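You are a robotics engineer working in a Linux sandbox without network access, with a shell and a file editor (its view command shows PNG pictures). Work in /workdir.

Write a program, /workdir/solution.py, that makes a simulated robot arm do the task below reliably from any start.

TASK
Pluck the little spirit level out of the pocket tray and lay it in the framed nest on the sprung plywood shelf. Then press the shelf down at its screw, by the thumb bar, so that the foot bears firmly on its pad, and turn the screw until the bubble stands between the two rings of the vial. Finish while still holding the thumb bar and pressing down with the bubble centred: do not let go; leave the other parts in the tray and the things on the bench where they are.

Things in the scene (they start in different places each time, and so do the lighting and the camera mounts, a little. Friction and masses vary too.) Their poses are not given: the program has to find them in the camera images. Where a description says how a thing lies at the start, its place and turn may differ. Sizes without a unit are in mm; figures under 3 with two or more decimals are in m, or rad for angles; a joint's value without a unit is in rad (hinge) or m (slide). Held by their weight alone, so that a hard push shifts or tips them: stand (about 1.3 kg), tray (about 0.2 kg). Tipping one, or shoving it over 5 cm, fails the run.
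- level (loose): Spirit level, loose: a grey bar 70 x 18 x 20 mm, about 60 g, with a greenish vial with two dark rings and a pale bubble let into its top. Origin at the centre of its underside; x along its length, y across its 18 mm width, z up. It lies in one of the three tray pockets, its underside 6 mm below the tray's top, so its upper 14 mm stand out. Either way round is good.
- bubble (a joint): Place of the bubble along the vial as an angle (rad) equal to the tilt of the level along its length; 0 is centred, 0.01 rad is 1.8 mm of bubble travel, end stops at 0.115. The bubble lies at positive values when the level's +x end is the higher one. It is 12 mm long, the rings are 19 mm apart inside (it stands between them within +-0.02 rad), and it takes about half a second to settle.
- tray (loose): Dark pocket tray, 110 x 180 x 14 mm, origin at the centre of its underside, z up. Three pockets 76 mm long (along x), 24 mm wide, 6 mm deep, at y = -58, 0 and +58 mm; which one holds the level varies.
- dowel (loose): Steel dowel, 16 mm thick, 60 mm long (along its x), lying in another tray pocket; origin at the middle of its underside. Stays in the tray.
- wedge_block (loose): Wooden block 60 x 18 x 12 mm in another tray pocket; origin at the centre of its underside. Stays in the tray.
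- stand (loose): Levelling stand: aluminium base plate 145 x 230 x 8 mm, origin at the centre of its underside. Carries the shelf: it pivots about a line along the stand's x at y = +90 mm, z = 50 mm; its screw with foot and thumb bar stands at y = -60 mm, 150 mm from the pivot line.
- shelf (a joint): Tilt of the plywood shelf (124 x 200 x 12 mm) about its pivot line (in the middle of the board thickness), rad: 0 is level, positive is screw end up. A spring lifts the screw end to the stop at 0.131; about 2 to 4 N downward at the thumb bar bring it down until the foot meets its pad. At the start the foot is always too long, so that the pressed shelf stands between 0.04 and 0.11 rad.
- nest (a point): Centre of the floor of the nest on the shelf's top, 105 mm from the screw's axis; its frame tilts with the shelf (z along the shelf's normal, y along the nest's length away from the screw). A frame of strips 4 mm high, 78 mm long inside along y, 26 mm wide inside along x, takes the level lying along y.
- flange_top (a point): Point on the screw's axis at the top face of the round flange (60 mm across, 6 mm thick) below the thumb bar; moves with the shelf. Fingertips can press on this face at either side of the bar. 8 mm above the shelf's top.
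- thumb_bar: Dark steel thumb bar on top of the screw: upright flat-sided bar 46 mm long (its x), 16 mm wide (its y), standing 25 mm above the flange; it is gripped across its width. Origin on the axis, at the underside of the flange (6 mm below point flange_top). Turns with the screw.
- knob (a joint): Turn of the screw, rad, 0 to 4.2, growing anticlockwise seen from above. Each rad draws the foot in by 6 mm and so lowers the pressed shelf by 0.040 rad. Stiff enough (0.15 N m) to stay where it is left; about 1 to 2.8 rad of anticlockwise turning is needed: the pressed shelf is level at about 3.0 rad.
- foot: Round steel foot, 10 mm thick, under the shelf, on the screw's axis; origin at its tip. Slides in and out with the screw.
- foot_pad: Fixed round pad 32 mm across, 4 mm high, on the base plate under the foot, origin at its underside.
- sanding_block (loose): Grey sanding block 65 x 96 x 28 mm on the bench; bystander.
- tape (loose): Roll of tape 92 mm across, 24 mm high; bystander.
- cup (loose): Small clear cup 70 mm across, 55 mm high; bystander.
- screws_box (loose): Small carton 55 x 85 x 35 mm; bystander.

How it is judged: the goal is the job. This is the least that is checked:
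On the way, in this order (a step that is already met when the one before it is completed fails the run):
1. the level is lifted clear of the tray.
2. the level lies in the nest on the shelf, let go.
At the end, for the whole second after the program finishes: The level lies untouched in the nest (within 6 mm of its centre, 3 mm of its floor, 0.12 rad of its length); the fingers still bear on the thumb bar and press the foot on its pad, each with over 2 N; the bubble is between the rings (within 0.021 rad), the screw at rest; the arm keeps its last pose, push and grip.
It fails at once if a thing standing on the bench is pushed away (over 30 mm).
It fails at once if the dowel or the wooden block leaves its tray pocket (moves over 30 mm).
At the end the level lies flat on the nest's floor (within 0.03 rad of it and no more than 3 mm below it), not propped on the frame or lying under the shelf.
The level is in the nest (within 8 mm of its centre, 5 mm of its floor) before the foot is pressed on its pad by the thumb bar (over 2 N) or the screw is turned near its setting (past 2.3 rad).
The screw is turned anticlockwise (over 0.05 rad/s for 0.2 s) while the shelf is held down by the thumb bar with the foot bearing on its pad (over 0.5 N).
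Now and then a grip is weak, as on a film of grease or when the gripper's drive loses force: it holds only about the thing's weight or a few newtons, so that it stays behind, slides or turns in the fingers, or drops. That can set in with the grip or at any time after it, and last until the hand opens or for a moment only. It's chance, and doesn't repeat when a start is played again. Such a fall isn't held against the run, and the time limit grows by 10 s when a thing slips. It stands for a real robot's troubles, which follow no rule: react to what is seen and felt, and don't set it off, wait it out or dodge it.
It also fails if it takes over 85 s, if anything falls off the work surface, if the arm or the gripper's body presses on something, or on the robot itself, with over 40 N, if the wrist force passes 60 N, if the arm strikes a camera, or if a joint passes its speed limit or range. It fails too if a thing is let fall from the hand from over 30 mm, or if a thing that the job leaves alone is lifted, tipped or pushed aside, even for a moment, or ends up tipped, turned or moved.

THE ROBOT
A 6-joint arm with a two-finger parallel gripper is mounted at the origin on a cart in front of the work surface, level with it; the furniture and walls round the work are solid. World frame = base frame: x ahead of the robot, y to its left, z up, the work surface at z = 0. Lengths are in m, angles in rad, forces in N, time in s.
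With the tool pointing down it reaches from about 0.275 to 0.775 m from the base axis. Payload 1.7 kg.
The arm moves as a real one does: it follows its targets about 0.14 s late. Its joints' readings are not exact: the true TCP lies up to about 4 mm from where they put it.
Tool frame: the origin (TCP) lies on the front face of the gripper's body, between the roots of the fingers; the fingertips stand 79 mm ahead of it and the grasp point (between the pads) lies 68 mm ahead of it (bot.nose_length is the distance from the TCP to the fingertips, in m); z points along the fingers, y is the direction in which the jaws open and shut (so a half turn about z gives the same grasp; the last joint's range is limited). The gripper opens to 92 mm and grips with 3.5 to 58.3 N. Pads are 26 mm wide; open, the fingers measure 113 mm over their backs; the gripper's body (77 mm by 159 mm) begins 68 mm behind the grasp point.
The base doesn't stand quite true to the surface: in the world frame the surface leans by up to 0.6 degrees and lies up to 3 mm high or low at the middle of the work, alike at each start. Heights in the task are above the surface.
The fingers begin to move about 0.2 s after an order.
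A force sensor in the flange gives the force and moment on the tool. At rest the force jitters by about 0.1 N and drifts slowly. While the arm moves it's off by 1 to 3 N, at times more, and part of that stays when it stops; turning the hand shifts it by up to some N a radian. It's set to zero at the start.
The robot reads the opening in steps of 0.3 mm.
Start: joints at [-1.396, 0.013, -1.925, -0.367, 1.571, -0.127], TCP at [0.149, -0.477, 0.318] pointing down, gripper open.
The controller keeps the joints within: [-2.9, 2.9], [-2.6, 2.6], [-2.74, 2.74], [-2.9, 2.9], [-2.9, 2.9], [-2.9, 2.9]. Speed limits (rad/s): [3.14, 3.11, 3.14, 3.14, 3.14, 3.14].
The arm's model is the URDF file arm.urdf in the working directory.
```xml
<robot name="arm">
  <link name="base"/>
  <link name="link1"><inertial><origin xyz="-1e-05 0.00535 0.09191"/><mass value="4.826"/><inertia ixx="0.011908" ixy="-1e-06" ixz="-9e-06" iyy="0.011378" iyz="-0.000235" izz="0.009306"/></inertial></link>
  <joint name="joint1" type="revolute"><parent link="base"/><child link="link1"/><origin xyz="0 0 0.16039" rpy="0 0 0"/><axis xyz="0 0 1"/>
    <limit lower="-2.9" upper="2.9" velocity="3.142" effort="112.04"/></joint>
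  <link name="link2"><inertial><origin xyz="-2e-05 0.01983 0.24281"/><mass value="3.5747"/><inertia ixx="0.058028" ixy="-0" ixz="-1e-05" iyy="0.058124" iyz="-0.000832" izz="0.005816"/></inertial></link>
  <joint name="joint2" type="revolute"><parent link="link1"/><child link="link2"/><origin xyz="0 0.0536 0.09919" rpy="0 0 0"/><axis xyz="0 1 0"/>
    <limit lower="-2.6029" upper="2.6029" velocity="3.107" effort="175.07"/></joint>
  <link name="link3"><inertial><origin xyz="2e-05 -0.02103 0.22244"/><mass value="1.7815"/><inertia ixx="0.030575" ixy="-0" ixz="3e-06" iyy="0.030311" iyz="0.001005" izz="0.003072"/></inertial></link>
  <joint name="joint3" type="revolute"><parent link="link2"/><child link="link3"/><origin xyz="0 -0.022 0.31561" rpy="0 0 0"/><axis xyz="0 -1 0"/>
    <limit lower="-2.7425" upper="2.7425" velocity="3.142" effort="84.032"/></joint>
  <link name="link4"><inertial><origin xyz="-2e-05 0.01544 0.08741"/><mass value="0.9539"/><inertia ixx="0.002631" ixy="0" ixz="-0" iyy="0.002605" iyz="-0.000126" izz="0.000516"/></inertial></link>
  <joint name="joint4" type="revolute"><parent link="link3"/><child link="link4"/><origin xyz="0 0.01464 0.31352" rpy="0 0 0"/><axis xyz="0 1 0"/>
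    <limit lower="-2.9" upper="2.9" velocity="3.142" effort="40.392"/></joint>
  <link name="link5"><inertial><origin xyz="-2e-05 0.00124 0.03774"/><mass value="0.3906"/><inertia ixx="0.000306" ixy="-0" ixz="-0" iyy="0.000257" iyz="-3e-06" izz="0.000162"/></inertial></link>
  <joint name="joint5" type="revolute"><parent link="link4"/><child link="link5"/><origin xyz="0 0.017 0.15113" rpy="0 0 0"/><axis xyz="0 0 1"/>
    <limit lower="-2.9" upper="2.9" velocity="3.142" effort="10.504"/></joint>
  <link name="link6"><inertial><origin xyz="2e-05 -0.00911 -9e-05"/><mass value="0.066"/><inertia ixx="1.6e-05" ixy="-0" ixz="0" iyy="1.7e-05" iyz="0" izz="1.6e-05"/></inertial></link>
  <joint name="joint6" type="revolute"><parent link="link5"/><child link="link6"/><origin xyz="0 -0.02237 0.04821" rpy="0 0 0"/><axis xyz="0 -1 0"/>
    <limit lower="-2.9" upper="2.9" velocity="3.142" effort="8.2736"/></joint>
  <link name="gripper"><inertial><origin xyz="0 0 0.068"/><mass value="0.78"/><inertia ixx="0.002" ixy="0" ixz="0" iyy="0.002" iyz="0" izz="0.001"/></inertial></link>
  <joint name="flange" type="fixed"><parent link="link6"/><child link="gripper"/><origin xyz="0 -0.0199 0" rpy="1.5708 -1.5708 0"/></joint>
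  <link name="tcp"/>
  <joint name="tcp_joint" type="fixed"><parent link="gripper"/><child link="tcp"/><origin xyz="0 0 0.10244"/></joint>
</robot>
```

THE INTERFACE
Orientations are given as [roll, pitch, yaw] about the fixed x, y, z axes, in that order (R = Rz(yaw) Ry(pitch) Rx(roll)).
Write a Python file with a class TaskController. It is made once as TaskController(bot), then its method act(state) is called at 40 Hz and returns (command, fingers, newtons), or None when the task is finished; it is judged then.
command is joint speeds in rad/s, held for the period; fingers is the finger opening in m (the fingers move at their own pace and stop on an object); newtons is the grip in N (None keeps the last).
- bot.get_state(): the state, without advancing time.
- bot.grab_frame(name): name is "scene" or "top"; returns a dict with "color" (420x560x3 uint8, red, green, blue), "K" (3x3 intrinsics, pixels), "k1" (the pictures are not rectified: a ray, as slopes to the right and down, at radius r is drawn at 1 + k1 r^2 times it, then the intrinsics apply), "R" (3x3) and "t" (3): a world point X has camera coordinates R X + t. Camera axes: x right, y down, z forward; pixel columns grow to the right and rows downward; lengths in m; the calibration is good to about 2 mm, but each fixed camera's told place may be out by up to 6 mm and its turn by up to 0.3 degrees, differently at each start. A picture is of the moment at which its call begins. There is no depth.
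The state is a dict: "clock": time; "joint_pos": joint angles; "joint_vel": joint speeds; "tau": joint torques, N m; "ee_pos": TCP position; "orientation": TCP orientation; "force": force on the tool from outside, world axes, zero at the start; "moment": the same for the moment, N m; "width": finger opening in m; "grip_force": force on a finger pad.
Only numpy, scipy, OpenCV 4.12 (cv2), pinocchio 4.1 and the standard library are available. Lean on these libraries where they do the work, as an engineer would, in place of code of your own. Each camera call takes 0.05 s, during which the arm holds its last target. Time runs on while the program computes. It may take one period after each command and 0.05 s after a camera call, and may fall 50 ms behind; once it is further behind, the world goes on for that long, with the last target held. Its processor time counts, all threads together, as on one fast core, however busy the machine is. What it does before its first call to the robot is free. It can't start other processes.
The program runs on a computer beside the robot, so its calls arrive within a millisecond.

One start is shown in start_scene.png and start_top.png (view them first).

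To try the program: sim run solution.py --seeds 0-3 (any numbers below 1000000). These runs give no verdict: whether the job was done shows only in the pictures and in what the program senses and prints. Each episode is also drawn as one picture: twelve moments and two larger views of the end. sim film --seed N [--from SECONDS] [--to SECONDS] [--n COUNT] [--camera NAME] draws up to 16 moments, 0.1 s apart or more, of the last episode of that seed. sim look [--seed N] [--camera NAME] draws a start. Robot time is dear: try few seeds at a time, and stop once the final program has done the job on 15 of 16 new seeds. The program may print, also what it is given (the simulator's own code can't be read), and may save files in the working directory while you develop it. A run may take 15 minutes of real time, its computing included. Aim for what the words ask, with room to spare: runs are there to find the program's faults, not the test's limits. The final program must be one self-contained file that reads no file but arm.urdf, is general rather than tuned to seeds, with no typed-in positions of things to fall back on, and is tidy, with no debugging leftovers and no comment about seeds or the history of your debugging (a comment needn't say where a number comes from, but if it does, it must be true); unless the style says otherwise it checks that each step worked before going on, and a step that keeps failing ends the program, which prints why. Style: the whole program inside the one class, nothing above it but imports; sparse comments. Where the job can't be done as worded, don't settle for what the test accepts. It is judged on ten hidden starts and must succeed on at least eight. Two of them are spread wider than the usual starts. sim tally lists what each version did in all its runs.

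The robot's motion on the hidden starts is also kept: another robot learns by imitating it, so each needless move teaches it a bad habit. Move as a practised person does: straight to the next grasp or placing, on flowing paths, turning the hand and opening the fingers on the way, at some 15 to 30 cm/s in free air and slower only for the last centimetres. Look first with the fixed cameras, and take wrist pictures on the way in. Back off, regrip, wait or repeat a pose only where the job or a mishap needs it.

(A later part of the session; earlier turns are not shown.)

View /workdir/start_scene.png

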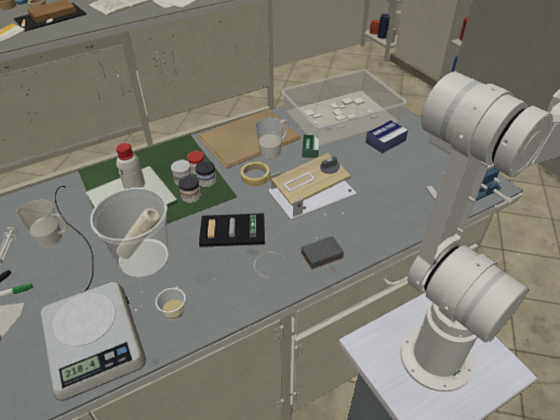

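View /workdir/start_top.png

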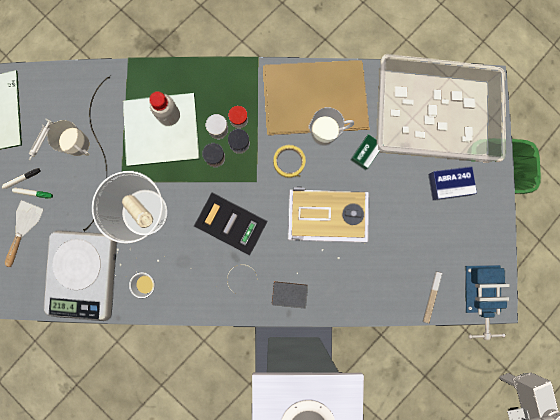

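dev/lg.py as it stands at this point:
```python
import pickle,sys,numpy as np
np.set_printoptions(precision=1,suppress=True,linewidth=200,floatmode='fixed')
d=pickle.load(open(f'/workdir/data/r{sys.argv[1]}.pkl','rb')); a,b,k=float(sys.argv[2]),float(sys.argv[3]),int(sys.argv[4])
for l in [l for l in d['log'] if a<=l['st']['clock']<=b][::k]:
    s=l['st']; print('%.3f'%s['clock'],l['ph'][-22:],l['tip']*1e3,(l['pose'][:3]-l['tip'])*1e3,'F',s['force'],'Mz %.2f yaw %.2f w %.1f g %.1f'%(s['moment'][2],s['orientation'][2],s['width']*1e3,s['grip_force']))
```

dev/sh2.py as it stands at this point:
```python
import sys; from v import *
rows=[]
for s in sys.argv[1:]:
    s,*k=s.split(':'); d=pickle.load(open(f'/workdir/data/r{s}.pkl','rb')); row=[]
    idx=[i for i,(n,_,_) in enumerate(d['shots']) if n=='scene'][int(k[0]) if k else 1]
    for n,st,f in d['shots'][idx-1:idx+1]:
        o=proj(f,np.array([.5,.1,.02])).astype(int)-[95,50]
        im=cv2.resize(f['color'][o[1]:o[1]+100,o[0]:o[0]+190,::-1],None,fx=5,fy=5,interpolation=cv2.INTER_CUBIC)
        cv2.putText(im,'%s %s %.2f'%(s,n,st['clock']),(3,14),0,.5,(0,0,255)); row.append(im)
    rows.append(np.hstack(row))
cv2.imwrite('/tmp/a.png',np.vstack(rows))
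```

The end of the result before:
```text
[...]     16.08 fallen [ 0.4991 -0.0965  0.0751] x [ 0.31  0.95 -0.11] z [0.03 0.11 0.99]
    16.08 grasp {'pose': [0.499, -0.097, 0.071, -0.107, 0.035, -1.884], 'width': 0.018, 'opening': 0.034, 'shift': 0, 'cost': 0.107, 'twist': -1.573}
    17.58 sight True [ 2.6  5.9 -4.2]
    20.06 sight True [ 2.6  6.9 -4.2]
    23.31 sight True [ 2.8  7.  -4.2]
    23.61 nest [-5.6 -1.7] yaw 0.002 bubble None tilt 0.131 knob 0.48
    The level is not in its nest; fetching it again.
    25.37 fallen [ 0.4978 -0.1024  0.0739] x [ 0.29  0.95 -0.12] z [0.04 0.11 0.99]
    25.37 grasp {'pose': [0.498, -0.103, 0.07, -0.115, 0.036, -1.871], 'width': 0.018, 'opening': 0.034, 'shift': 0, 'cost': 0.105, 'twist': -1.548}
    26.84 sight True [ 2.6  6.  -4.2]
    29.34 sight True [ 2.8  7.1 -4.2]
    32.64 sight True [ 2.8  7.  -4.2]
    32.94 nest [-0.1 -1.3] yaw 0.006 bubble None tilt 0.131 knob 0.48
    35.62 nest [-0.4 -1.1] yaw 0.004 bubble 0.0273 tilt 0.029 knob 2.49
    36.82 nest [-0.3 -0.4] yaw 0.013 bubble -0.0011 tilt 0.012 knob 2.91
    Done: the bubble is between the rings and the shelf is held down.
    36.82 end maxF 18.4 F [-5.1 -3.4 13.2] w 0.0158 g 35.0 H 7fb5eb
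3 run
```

```bash
cd /workdir; sim film --seed 19 --from 8.6 --to 10.8 --n 8 --camera scene; cd dev; python3 lg.py 19 8.5 10.5 4; python3 lg.py 16 9.3 11.8 4; python3 lg.py 16 22.3 25.8 4; python3 sh2.py 15 16 16:2 19:3
```

View /tmp/a.png

```text
picture: /workdir/pics/part_1_19.png
8.500 y_level/place/approach [512.1 -36.9 129.7] [ -2.9 -28.8  -4.9] F [-0.6  0.3 -0.8] Mz -0.00 yaw 0.05 w 69.0 g 25.0
8.600 y_level/place/approach [511.2 -56.0 128.2] [ -2.9 -23.9  -5.5] F [-1.1  0.1 -0.8] Mz 0.02 yaw -0.08 w 69.0 g 25.0
8.700 y_level/place/approach [510.4 -72.1 126.2] [ -2.7 -18.3  -6.0] F [-1.5 -0.5 -0.4] Mz 0.01 yaw -0.20 w 69.0 g 25.0
8.800 y_level/place/approach [509.6 -84.5 123.7] [ -2.4 -12.4  -6.8] F [-0.9 -0.3 -0.5] Mz 0.01 yaw -0.30 w 69.0 g 25.0
8.900 y_level/place/approach [509.1 -93.2 120.7] [ -2.2  -5.5 -10.1] F [-0.6 -0.0 -0.5] Mz 0.02 yaw -0.36 w 69.0 g 25.0
9.000 y_level/place/approach [508.2 -97.5 116.2] [ -1.8  -2.7 -17.6] F [-1.1  0.2 -0.6] Mz -0.01 yaw -0.39 w 69.0 g 25.0
9.100 y_level/place/approach [508.9 -99.6 107.8] [ -2.8  -1.7 -18.0] F [-0.2 -0.4 -0.2] Mz 0.01 yaw -0.40 w 69.0 g 25.0
9.200 y_level/place/approach [ 506.8 -100.5   95.8] [-0.9 -1.3 -9.9] F [-0.9  0.1 -0.7] Mz 0.01 yaw -0.41 w 69.0 g 25.0
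9.300 level/place/touch_down [ 505.3 -101.1   87.8] [ 0.5 -0.9 -3.4] F [-1.2  0.1 -1.1] Mz 0.02 yaw -0.41 w 69.0 g 25.0
9.400 level/place/touch_down [ 505.9 -101.7   85.4] [-0.1 -0.5 -2.5] F [-0.5  0.1 -0.7] Mz -0.01 yaw -0.41 w 69.0 g 25.0
9.500 level/place/touch_down [ 506.7 -102.2   84.7] [-0.9 -0.2 -3.3] F [-0.4  0.6 -0.5] Mz 0.01 yaw -0.41 w 69.0 g 25.0
9.600 level/place/touch_down [ 506.6 -102.4   83.2] [-0.9 -0.1 -3.3] F [-0.7  0.8 -0.5] Mz 0.01 yaw -0.41 w 69.0 g 25.0
9.700 level/place/touch_down [ 506.2 -102.5   81.4] [-0.6 -0.2 -2.9] F [-0.5  0.5 -0.0] Mz 0.01 yaw -0.41 w 69.0 g 25.0
9.800 level/place/touch_down [ 506.1 -102.7   79.7] [-0.5 -0.2 -2.7] F [-0.4  0.0 -0.4] Mz 0.00 yaw -0.41 w 69.0 g 25.0
9.900 level/place/touch_down [ 506.0 -102.9   78.2] [-0.5 -0.2 -2.7] F [-0.2  0.1 -0.3] Mz 0.00 yaw -0.41 w 69.0 g 25.0
10.000 level/place/touch_down [ 505.9 -103.1   76.7] [-0.5 -0.2 -2.7] F [-0.4  0.2 -0.7] Mz -0.00 yaw -0.41 w 69.0 g 25.0
10.100 level/place/touch_down [ 505.9 -103.3   75.1] [-0.5 -0.2 -2.6] F [-0.6  0.2 -0.4] Mz 0.01 yaw -0.41 w 69.0 g 25.0
10.200 lay_level/place/hold [ 506.5 -103.6   74.5] [-1.0  0.4  0.4] F [1.0 0.1 4.0] Mz -0.05 yaw -0.41 w 69.0 g 25.0
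10.300 lay_level/place/hold [ 506.5 -103.6   74.5] [-1.0  0.4  0.4] F [0.6 0.2 4.4] Mz -0.03 yaw -0.41 w 69.0 g 25.0
10.400 _level/stand_back/move [ 506.0 -103.5   74.4] [-0.5  0.3  0.9] F [-0.5  0.1 -0.2] Mz -0.01 yaw -0.41 w 79.4 g 0.0
10.500 _level/stand_back/move [ 505.6 -103.4   74.3] [-0.2 -0.1  6.7] F [-0.2  0.2  0.4] Mz -0.01 yaw -0.41 w 86.9 g 0.0
9.317 _level/pick/touch_down [502.6 291.3  44.2] [-0.4 -0.6 -3.9] F [2.4 4.6 0.3] Mz 0.08 yaw 0.79 w 34.0 g 0.0
9.417 _level/pick/touch_down [503.0 291.5  43.1] [-0.8 -0.7 -4.3] F [2.9 4.8 0.3] Mz 0.09 yaw 0.79 w 34.0 g 0.0
9.517 _level/pick/touch_down [503.0 291.5  41.5] [-0.8 -0.7 -4.1] F [ 2.3  4.4 -0.0] Mz 0.06 yaw 0.79 w 34.0 g 0.0
9.617 _level/pick/touch_down [502.7 291.3  39.3] [-0.5 -0.6 -3.5] F [2.0 4.6 0.2] Mz 0.07 yaw 0.79 w 34.0 g 0.0
9.717 _level/pick/touch_down [502.5 291.3  37.4] [-0.3 -0.5 -3.1] F [2.0 4.6 0.2] Mz 0.06 yaw 0.79 w 34.0 g 0.0
9.817 _level/pick/touch_down [502.5 291.2  35.8] [-0.3 -0.5 -2.9] F [2.7 4.2 0.4] Mz 0.07 yaw 0.79 w 34.0 g 0.0
9.917 _level/pick/touch_down [502.5 291.2  34.2] [-0.2 -0.5 -2.9] F [2.5 4.5 0.8] Mz 0.07 yaw 0.79 w 34.0 g 0.0
10.017 _level/pick/touch_down [502.5 291.2  32.6] [-0.2 -0.5 -2.8] F [2.4 4.5 0.7] Mz 0.08 yaw 0.79 w 34.0 g 0.0
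10.117 _level/pick/touch_down [502.4 291.2  31.1] [-0.2 -0.5 -2.8] F [2.2 4.6 0.2] Mz 0.08 yaw 0.79 w 34.0 g 0.0
10.217 _level/pick/touch_down [502.4 291.2  29.6] [-0.2 -0.5 -2.8] F [ 2.6  4.5 -0.4] Mz 0.07 yaw 0.79 w 34.0 g 0.0
10.317 _level/pick/touch_down [502.4 291.2  28.0] [-0.2 -0.4 -2.7] F [ 2.6  4.6 -0.1] Mz 0.08 yaw 0.79 w 34.0 g 0.0
10.417 _level/pick/touch_down [502.4 291.2  26.5] [-0.1 -0.4 -2.7] F [2.5 4.7 0.0] Mz 0.09 yaw 0.79 w 34.0 g 0.0
10.517 _level/pick/touch_down [502.3 291.2  25.0] [-0.1 -0.4 -2.6] F [2.4 5.0 0.1] Mz 0.06 yaw 0.79 w 34.0 g 0.0
10.617 _level/pick/touch_down [502.3 291.1  23.4] [-0.0 -0.3 -2.6] F [2.3 4.3 0.3] Mz 0.08 yaw 0.79 w 34.0 g 0.0
10.717 _level/pick/touch_down [502.2 291.1  21.8] [ 0.0 -0.3 -2.5] F [3.0 4.7 0.8] Mz 0.08 yaw 0.79 w 34.0 g 0.0
10.817 _level/pick/touch_down [502.1 291.0  20.3] [ 0.1 -0.3 -2.4] F [2.4 4.5 0.8] Mz 0.07 yaw 0.79 w 34.0 g 0.0
10.917 ck/close_on_level/hold [502.1 291.0  18.7] [ 0.2 -0.2 -1.2] F [2.3 4.8 0.8] Mz 0.06 yaw 0.79 w 34.0 g 0.0
11.017 ck/close_on_level/hold [501.9 290.9  17.4] [ 0.4 -0.1  0.0] F [2.4 4.7 0.2] Mz 0.06 yaw 0.79 w 34.0 g 0.0
11.117 ck/close_on_level/hold [501.9 290.9  17.3] [ 0.4 -0.1  0.2] F [2.2 4.7 0.1] Mz 0.07 yaw 0.79 w 28.4 g 0.0
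11.217 y_level/place/approach [501.9 290.9  17.3] [ 0.3 -0.1  1.9] F [2.5 4.8 0.2] Mz 0.08 yaw 0.79 w 18.0 g 25.0
11.317 y_level/place/approach [501.9 290.9  17.3] [ 0.4 -0.5  9.0] F [2.4 4.7 0.3] Mz 0.09 yaw 0.79 w 18.0 g 25.0
11.417 y_level/place/approach [501.1 290.5  19.0] [ 2.0 -3.0 22.6] F [ 2.5  4.7 -1.7] Mz 0.07 yaw 0.79 w 18.0 g 6.8
11.517 _level/stand_back/move [501.9 289.4  30.6] [ 2.8 -8.0 26.4] F [ 2.9  5.2 -1.6] Mz 0.07 yaw 0.78 w 10.7 g 0.0
11.617 _level/stand_back/move [505.1 285.6  49.8] [-0.4 -4.3 12.9] F [ 2.2  4.1 -0.2] Mz 0.08 yaw 0.75 w 1.3 g 0.0
11.717 _level/stand_back/move [507.1 283.3  62.0] [-1.7 -3.7 14.0] F [2.8 4.4 0.6] Mz 0.08 yaw 0.74 w 0.3 g 0.0
22.308 press [ 603.6 -253.5   87.2] [-0.7 -0.0 -3.8] F [-3.2  1.3  0.7] Mz 0.10 yaw -2.47 w 35.9 g 0.0
22.408 press [ 603.5 -253.6   85.7] [-0.7 -0.2 -3.7] F [-3.4  1.4  0.4] Mz 0.08 yaw -2.47 w 19.5 g 0.0
22.508 press [ 603.4 -254.1   84.2] [-0.7 -0.1 -3.7] F [-0.2 -1.3  4.7] Mz 0.12 yaw -2.47 w 15.8 g 35.0
22.608 press [ 603.4 -254.4   82.7] [-0.7 -0.0 -3.7] F [-3.3  0.9  4.4] Mz 0.04 yaw -2.47 w 15.8 g 35.0
22.708 press [ 603.3 -254.8   81.0] [-0.6  0.0 -3.5] F [-1.9 -0.1  5.2] Mz 0.06 yaw -2.47 w 15.8 g 35.0
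22.808 press [ 603.3 -255.1   79.5] [-0.6  0.1 -3.4] F [-2.0 -0.3  5.3] Mz 0.03 yaw -2.47 w 15.8 g 35.0
22.908 centre_bubble/turn [ 603.5 -255.4   78.6] [-1.0  1.1 -3.1] F [-9.5  5.0 14.5] Mz 0.01 yaw -2.47 w 15.8 g 35.0
23.008 centre_bubble/turn [ 603.9 -255.9   78.6] [-1.6  1.9 -3.3] F [-4.9  8.0 11.9] Mz 0.13 yaw -2.47 w 15.8 g 35.0
23.108 centre_bubble/turn [ 604.0 -256.2   78.6] [-2.1  2.5 -3.7] F [-3.2  6.7 11.7] Mz -0.07 yaw -2.45 w 15.8 g 35.1
23.208 centre_bubble/turn [ 603.9 -256.2   78.5] [-2.5  2.9 -4.3] F [1.8 3.2 9.1] Mz -0.01 yaw -2.39 w 15.8 g 35.1
23.308 centre_bubble/turn [ 603.7 -256.2   78.2] [-2.6  3.2 -5.1] F [ 1.7 -2.0  7.7] Mz -0.02 yaw -2.31 w 15.8 g 35.1
23.408 centre_bubble/turn [ 603.4 -255.8   77.6] [-2.5  3.0 -5.5] F [-0.0 -5.5  9.0] Mz -0.09 yaw -2.20 w 15.8 g 35.1
23.508 centre_bubble/turn [ 603.3 -255.6   76.8] [-2.7  2.8 -5.8] F [-0.2 -5.2  9.2] Mz -0.08 yaw -2.08 w 15.8 g 35.0
23.608 centre_bubble/turn [ 603.3 -255.5   76.1] [-2.8  2.7 -6.0] F [ 1.2 -5.0  9.6] Mz -0.09 yaw -1.96 w 15.8 g 35.0
23.708 centre_bubble/turn [ 603.2 -255.5   75.3] [-3.0  2.6 -6.1] F [ 2.2 -6.0 11.0] Mz -0.07 yaw -1.84 w 15.8 g 35.0
23.808 centre_bubble/turn [ 603.1 -255.4   74.5] [-3.1  2.4 -6.2] F [ 2.6 -5.3 11.5] Mz -0.10 yaw -1.72 w 15.8 g 35.0
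23.908 centre_bubble/turn [ 603.1 -255.4   73.8] [-3.2  2.2 -6.3] F [ 4.3 -4.8 12.1] Mz -0.09 yaw -1.60 w 15.8 g 35.0
24.008 centre_bubble/turn [ 603.0 -255.3   73.0] [-3.2  1.9 -6.3] F [ 5.0 -5.1 13.7] Mz -0.08 yaw -1.48 w 15.8 g 35.0
24.108 centre_bubble/turn [ 602.9 -255.3   72.3] [-3.3  1.7 -6.2] F [ 5.1 -3.8 13.2] Mz -0.08 yaw -1.36 w 15.8 g 35.0
24.208 centre_bubble/turn [ 603.0 -255.3   71.6] [-3.5  1.5 -6.3] F [ 5.8 -3.8 13.0] Mz -0.09 yaw -1.24 w 15.8 g 35.0
24.308 centre_bubble/turn [ 603.1 -255.4   70.9] [-3.7  1.2 -6.3] F [ 6.4 -2.6 13.1] Mz -0.10 yaw -1.12 w 15.8 g 35.0
24.408 centre_bubble/turn [ 603.1 -255.4   70.1] [-3.9  0.9 -6.3] F [ 7.3 -1.7 12.7] Mz -0.10 yaw -1.00 w 15.8 g 35.0
24.558 centre_bubble/turn [ 603.0 -255.4   69.0] [-4.0  0.6 -6.0] F [ 7.6 -0.5 12.7] Mz -0.09 yaw -0.83 w 15.8 g 35.0
24.658 centre_bubble/turn [ 603.0 -255.3   68.5] [-4.2  0.2 -6.2] F [ 7.9 -0.1 13.5] Mz -0.10 yaw -0.74 w 15.8 g 35.0
24.758 centre_bubble/turn [ 603.0 -255.3   67.9] [-4.2 -0.1 -6.1] F [ 8.3  1.4 13.6] Mz -0.11 yaw -0.64 w 15.8 g 35.0
24.858 centre_bubble/turn [ 603.0 -255.3   67.2] [-4.4 -0.5 -5.9] F [ 8.3  2.0 14.5] Mz -0.10 yaw -0.53 w 15.8 g 35.0
24.958 centre_bubble/turn [ 602.9 -255.3   66.7] [-4.4 -0.9 -5.7] F [ 8.2  3.5 14.2] Mz -0.10 yaw -0.45 w 15.8 g 35.1
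25.058 centre_bubble/turn [ 602.9 -255.3   66.2] [-4.4 -1.2 -5.4] F [ 8.1  4.8 14.9] Mz -0.10 yaw -0.38 w 15.8 g 35.1
25.158 centre_bubble [ 602.9 -255.3   65.9] [-4.4 -1.5 -5.0] F [ 7.4  6.2 15.9] Mz -0.09 yaw -0.33 w 15.8 g 35.1
25.258 centre_bubble [ 602.9 -255.3   65.8] [-4.4 -1.8 -4.7] F [ 6.7  7.2 16.2] Mz -0.08 yaw -0.31 w 15.8 g 35.1
25.358 centre_bubble [ 602.9 -255.4   65.7] [-4.4 -2.2 -4.6] F [ 6.6  7.9 15.9] Mz -0.08 yaw -0.31 w 15.8 g 35.1
25.458 centre_bubble [ 602.9 -255.4   65.7] [-4.4 -2.5 -4.4] F [ 6.3  8.4 15.8] Mz -0.08 yaw -0.31 w 15.8 g 35.1
25.558 centre_bubble [ 602.8 -255.6   65.7] [-4.3 -2.6 -4.3] F [ 5.6  8.3 15.9] Mz -0.09 yaw -0.31 w 15.8 g 35.1
25.658 centre_bubble [ 602.7 -255.9   65.7] [-4.2 -2.5 -4.1] F [ 5.2  8.7 15.8] Mz -0.09 yaw -0.31 w 15.8 g 35.1
```

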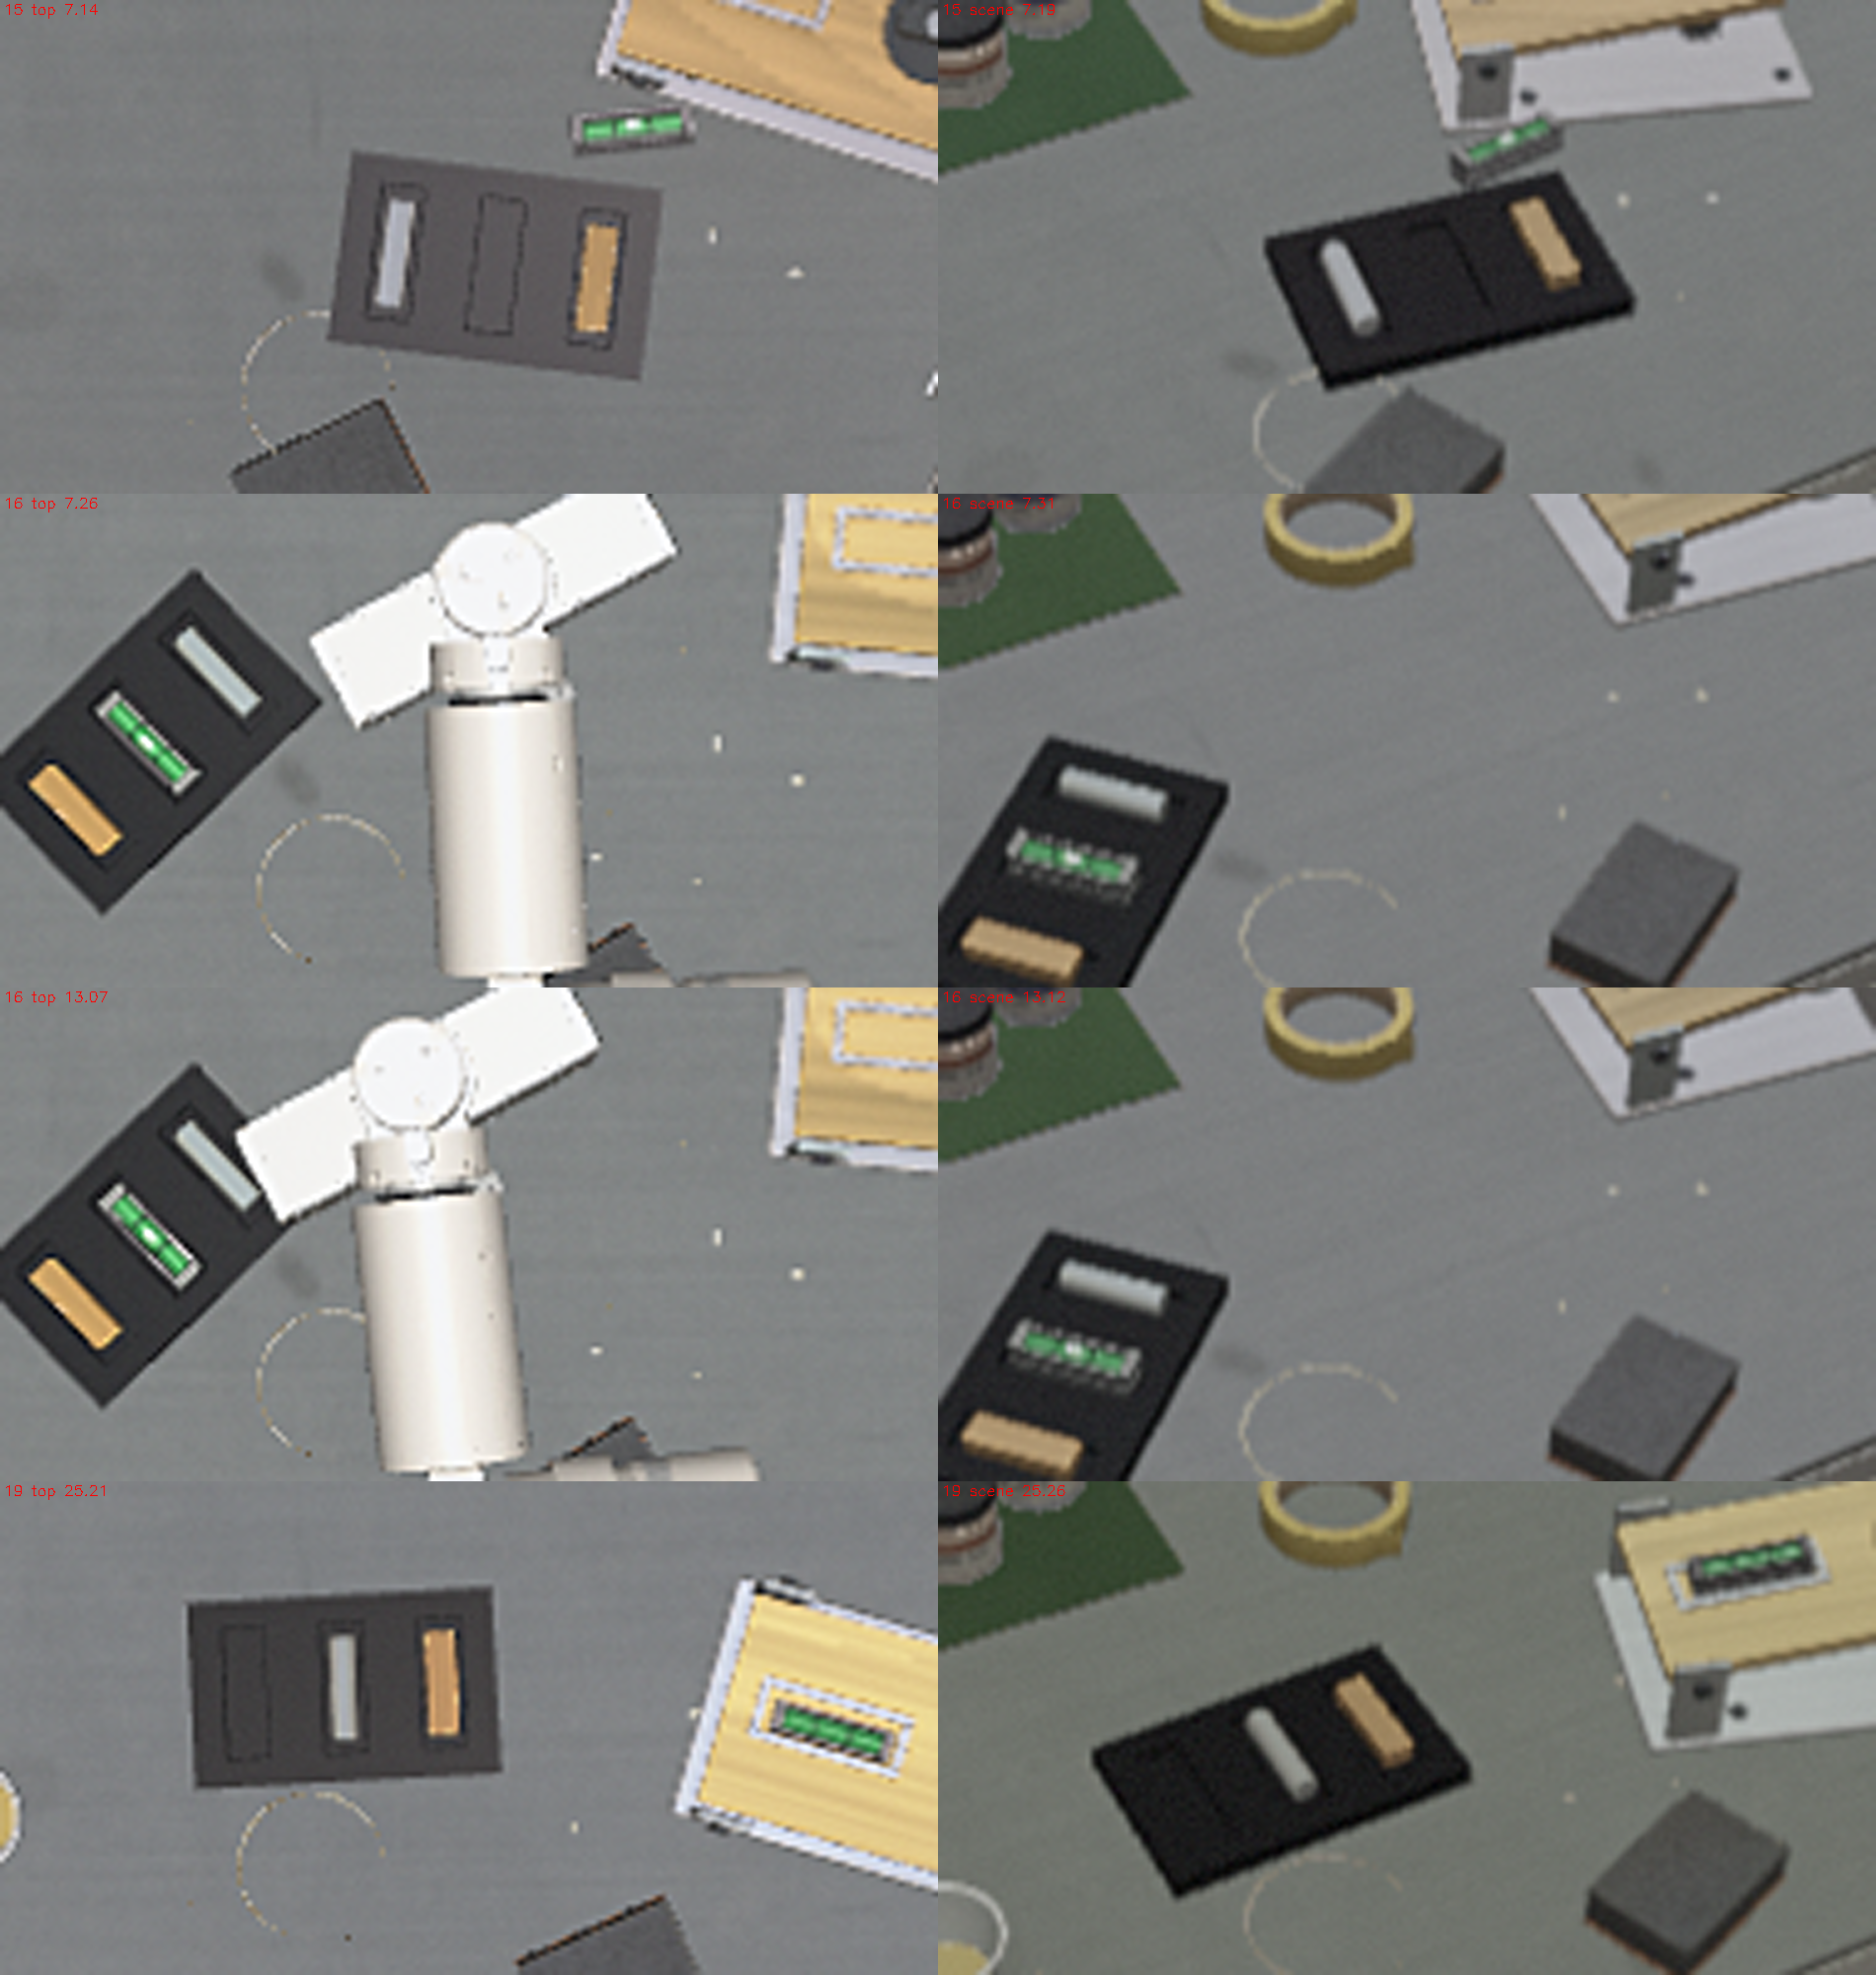

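View /workdir/pics/part_1_19.png

```bash
cd /workdir/dev; python3 lg.py 19 19.0 22.6 3; python3 lg.py 19 6.6 7.6 4
```

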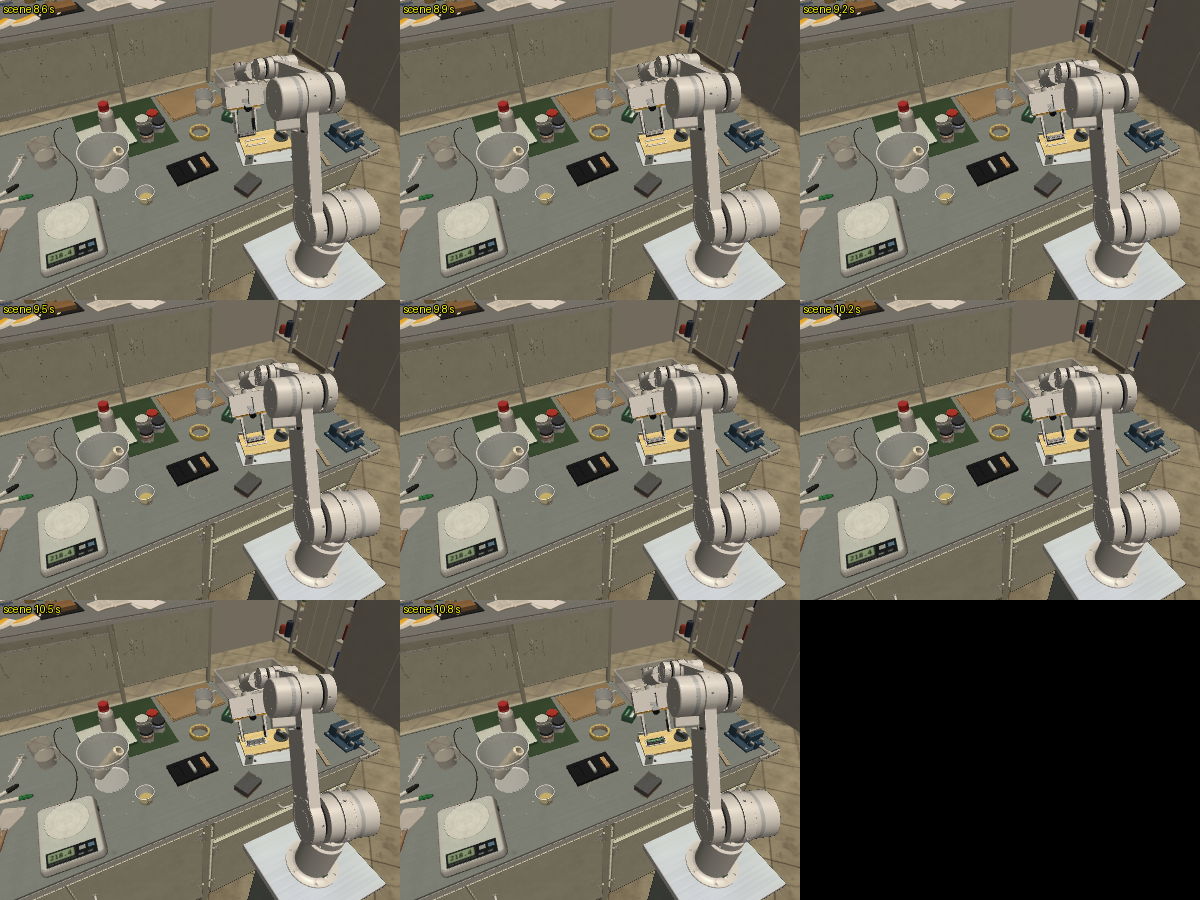

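```text
19.008 l/pick/pick/touch_down [499.7 -95.6  83.7] [-0.5 -0.3 -2.7] F [ 0.3 -0.0 -0.3] Mz -0.01 yaw -1.88 w 34.0 g 0.0
19.083 l/pick/pick/touch_down [499.7 -95.8  82.6] [-0.5 -0.2 -2.7] F [ 0.7 -0.1 -0.0] Mz -0.02 yaw -1.88 w 34.0 g 0.0
19.158 l/pick/pick/touch_down [499.6 -96.0  81.5] [-0.5 -0.2 -2.7] F [ 0.2 -0.4 -0.2] Mz -0.01 yaw -1.88 w 34.0 g 0.0
19.233 l/pick/pick/touch_down [499.6 -96.1  80.3] [-0.4 -0.2 -2.7] F [ 0.6 -0.1 -0.6] Mz -0.02 yaw -1.88 w 34.0 g 0.0
19.308 l/pick/pick/touch_down [499.5 -96.2  79.2] [-0.4 -0.1 -2.7] F [0.6 0.4 0.2] Mz -0.01 yaw -1.88 w 34.0 g 0.0
19.383 l/pick/pick/touch_down [499.5 -96.4  78.1] [-0.4 -0.1 -2.7] F [0.4 0.4 0.2] Mz -0.00 yaw -1.88 w 34.0 g 0.0
19.458 l/pick/pick/touch_down [499.5 -96.5  77.0] [-0.4 -0.1 -2.7] F [0.5 0.0 0.1] Mz -0.00 yaw -1.88 w 34.0 g 0.0
19.533 l/pick/pick/touch_down [499.4 -96.6  75.9] [-0.4 -0.1 -2.7] F [ 0.6 -0.0 -0.3] Mz 0.00 yaw -1.88 w 34.0 g 0.0
19.608 l/pick/pick/touch_down [499.4 -96.7  74.7] [-0.4 -0.1 -2.7] F [ 0.8 -0.1  0.4] Mz -0.02 yaw -1.88 w 34.0 g 0.0
19.683 ck/close_on_level/hold [499.3 -96.8  73.6] [-0.4 -0.1 -2.3] F [ 0.7  0.2 -0.1] Mz -0.00 yaw -1.88 w 34.0 g 0.0
19.758 ck/close_on_level/hold [499.3 -97.0  72.5] [-0.4  0.0 -1.2] F [0.5 0.0 0.0] Mz -0.01 yaw -1.88 w 34.0 g 0.0
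19.833 ck/close_on_level/hold [499.1 -97.0  71.6] [-0.2  0.1 -0.4] F [ 0.6 -0.1  0.2] Mz 0.01 yaw -1.88 w 34.0 g 0.0
19.908 ck/close_on_level/hold [499.1 -97.0  71.5] [-0.2  0.1 -0.2] F [ 0.4 -0.4  0.0] Mz -0.01 yaw -1.88 w 32.1 g 0.0
19.983 y_level/place/approach [499.3 -97.1  71.7] [-0.4  0.1  0.2] F [0.0 0.2 2.5] Mz 0.01 yaw -1.88 w 19.2 g 24.1
20.108 y_level/place/approach [499.3 -96.5  71.7] [-0.4 -0.4  3.5] F [ 0.4 -0.1  1.8] Mz -0.01 yaw -1.88 w 19.2 g 25.1
20.183 y_level/place/approach [499.2 -96.3  71.7] [-0.3 -0.6 11.5] F [2.5 0.3 2.2] Mz 0.02 yaw -1.88 w 19.2 g 25.1
20.258 y_level/place/approach [497.2 -96.0  72.6] [ 1.8 -0.9 22.6] F [ 0.5 -0.4 -2.1] Mz -0.02 yaw -1.88 w 19.2 g 24.7
20.333 y_level/place/approach [495.5 -95.7  78.3] [ 3.8 -1.1 27.8] F [ 0.4  0.5 -2.2] Mz -0.01 yaw -1.88 w 19.2 g 24.7
20.408 y_level/place/approach [496.2 -96.0  89.9] [ 3.4 -0.7 24.6] F [ 0.6 -0.0 -0.8] Mz -0.01 yaw -1.88 w 19.2 g 24.7
20.483 y_level/place/approach [497.7 -96.7 102.4] [ 2.3  0.1 17.5] F [ 1.2  0.3 -0.9] Mz -0.01 yaw -1.88 w 19.2 g 24.7
20.558 y_level/place/approach [498.8 -97.4 112.2] [ 1.9  1.0 10.3] F [ 0.6  0.3 -1.2] Mz -0.00 yaw -1.88 w 19.2 g 24.7
20.633 y_level/place/approach [499.3 -98.1 118.3] [2.6 1.8 1.6] F [-0.1  0.1 -0.8] Mz 0.00 yaw -1.88 w 19.2 g 24.7
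20.708 y_level/place/approach [500.2 -98.7 121.1] [ 1.9  1.7 -8.9] F [ 0.2 -0.1 -1.6] Mz -0.01 yaw -1.88 w 19.2 g 24.7
20.783 y_level/place/approach [501.5 -98.5 120.6] [  0.3   0.1 -19.7] F [ 0.2 -0.1 -0.6] Mz -0.02 yaw -1.88 w 19.2 g 24.7
20.858 y_level/place/approach [504.0 -99.2 115.9] [ -2.6  -0.5 -24.7] F [0.4 0.3 0.4] Mz -0.01 yaw -1.88 w 19.2 g 24.7
20.933 y_level/place/approach [504.2 -99.5 105.5] [ -3.1  -1.0 -21.2] F [ 0.9 -0.7 -0.4] Mz -0.01 yaw -1.88 w 19.2 g 24.7
21.008 y_level/place/approach [502.7 -99.1  94.0] [ -1.7  -1.9 -13.9] F [ 0.4 -0.6 -1.8] Mz -0.01 yaw -1.88 w 19.2 g 24.7
21.083 level/place/touch_down [501.7 -98.9  85.6] [-0.8 -2.4 -7.2] F [ 0.4 -0.1 -1.2] Mz -0.01 yaw -1.87 w 19.2 g 24.7
21.158 level/place/touch_down [501.5 -99.4  80.9] [-0.7 -2.0 -3.7] F [ 0.8 -0.0 -1.4] Mz -0.01 yaw -1.87 w 19.2 g 24.7
21.233 level/place/touch_down [ 501.6 -100.1   79.2] [-0.8 -1.4 -3.1] F [ 0.4  0.5 -1.3] Mz 0.01 yaw -1.87 w 19.2 g 24.7
21.308 level/place/touch_down [ 501.9 -100.8   78.6] [-1.2 -0.9 -3.7] F [ 0.4 -0.1 -1.1] Mz -0.00 yaw -1.88 w 19.2 g 24.7
21.383 level/place/touch_down [ 502.0 -101.3   77.9] [-1.3 -0.5 -4.0] F [ 0.8 -0.4 -0.9] Mz -0.01 yaw -1.88 w 19.2 g 24.7
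21.458 level/place/touch_down [ 501.8 -101.6   76.6] [-1.1 -0.4 -3.8] F [ 0.6 -0.6 -1.3] Mz -0.02 yaw -1.88 w 19.2 g 24.7
21.533 level/place/touch_down [ 501.4 -101.8   75.0] [-0.8 -0.3 -3.4] F [ 0.6 -0.3 -1.1] Mz -0.02 yaw -1.88 w 19.2 g 24.7
21.608 level/place/touch_down [ 501.2 -102.0   73.6] [-0.7 -0.3 -3.1] F [ 0.5 -0.3 -0.8] Mz -0.02 yaw -1.88 w 19.2 g 24.7
21.683 level/place/touch_down [ 501.1 -102.2   72.3] [-0.6 -0.2 -2.9] F [ 0.4 -0.5 -0.7] Mz -0.02 yaw -1.88 w 19.2 g 24.7
21.758 lay_level/place/hold [ 501.4 -102.5   71.6] [-0.8  0.4  0.1] F [-0.8  0.7  4.9] Mz -0.04 yaw -1.88 w 19.2 g 25.1
21.833 lay_level/place/hold [ 501.8 -102.6   71.5] [-1.2  0.5  0.2] F [-1.6  1.5  7.8] Mz -0.07 yaw -1.88 w 19.2 g 25.3
21.908 lay_level/place/hold [ 501.8 -102.6   71.5] [-1.2  0.5  0.2] F [-1.7  1.5  8.1] Mz -0.08 yaw -1.88 w 19.2 g 25.3
21.983 lay_level/place/hold [ 501.3 -102.5   71.1] [-0.7  0.4  0.7] F [ 1.1 -0.5 -0.0] Mz -0.01 yaw -1.88 w 24.9 g 0.0
22.058 vel/reach_bar/approach [ 500.8 -102.3   70.5] [-0.2  0.2  3.4] F [ 0.8 -0.3 -0.4] Mz -0.01 yaw -1.88 w 33.7 g 0.0
22.133 vel/reach_bar/approach [ 500.3 -102.2   70.5] [ 0.2 -0.2  9.9] F [ 0.8 -0.2 -0.9] Mz -0.01 yaw -1.88 w 35.6 g 0.0
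22.208 vel/reach_bar/approach [ 499.3 -101.9   72.2] [ 0.8 -1.6 18.9] F [ 1.4 -0.5 -1.4] Mz -0.01 yaw -1.88 w 35.9 g 0.0
22.283 vel/reach_bar/approach [ 498.0 -101.7   77.5] [ 1.1 -5.2 27.4] F [ 0.5  0.6 -1.6] Mz 0.00 yaw -1.88 w 35.9 g 0.0
22.358 vel/reach_bar/approach [ 497.5 -103.1   87.8] [ -0.6 -10.7  30.5] F [ 1.2 -0.2 -0.6] Mz -0.01 yaw -1.90 w 35.9 g 0.0
22.433 vel/reach_bar/approach [ 497.2 -106.8  101.6] [ -3.2 -16.4  26.3] F [ 0.7 -0.3 -0.7] Mz -0.00 yaw -1.94 w 35.9 g 0.0
22.508 vel/reach_bar/approach [ 496.2 -113.5  115.8] [ -5.5 -19.8  17.7] F [ 0.8  0.2 -0.2] Mz -0.01 yaw -2.02 w 35.9 g 0.0
22.583 vel/reach_bar/approach [ 494.3 -122.6  127.0] [ -6.8 -21.2   9.5] F [0.6 0.3 0.9] Mz -0.00 yaw -2.13 w 35.9 g 0.0
6.600 ck/close_on_level/hold [525.9 233.4  22.5] [-0.4 -0.8 -1.5] F [-1.2 -1.1 -0.3] Mz -0.01 yaw 1.58 w 84.1 g 0.0
6.700 y_level/place/approach [526.1 233.1  22.6] [-0.6 -0.5  0.2] F [-1.0 -0.7 -0.8] Mz 0.02 yaw 1.58 w 69.6 g 25.0
6.800 y_level/place/approach [526.2 232.9  22.6] [-0.7 -0.6  7.3] F [-1.3 -1.1 -0.4] Mz 0.00 yaw 1.58 w 69.6 g 25.0
6.900 y_level/place/approach [525.5 232.6  23.9] [-0.2 -2.3 21.5] F [-0.8 -0.7 -2.7] Mz -0.00 yaw 1.58 w 69.9 g 7.1
7.000 y_level/place/approach [525.2 231.6  34.4] [-0.3 -8.4 32.5] F [-0.3 -1.5 -2.6] Mz 0.01 yaw 1.57 w 69.0 g 25.0
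7.100 y_level/place/approach [524.7 227.3  52.4] [ -0.5 -17.8  34.9] F [-1.1  0.1 -1.3] Mz -0.01 yaw 1.54 w 69.0 g 25.0
7.200 y_level/place/approach [523.1 217.0  73.0] [  0.2 -24.6  29.1] F [-1.8  0.3 -2.1] Mz -0.00 yaw 1.47 w 69.0 g 25.0
7.300 y_level/place/approach [523.5 202.1  92.8] [ -1.3 -28.4  19.6] F [-1.5 -1.1 -1.8] Mz -0.01 yaw 1.37 w 69.0 g 25.0
7.400 y_level/place/approach [523.4 184.2 106.8] [ -2.2 -30.2  12.7] F [-1.0 -1.3 -0.6] Mz -0.01 yaw 1.26 w 69.0 g 25.0
7.500 y_level/place/approach [522.5 165.1 115.6] [ -2.3 -30.9   8.7] F [-0.9 -1.0 -0.4] Mz -0.00 yaw 1.14 w 69.0 g 25.0
7.600 y_level/place/approach [521.3 145.3 121.4] [ -2.3 -31.3   5.9] F [-0.7 -0.4 -0.5] Mz -0.01 yaw 1.03 w 69.0 g 25.0
```

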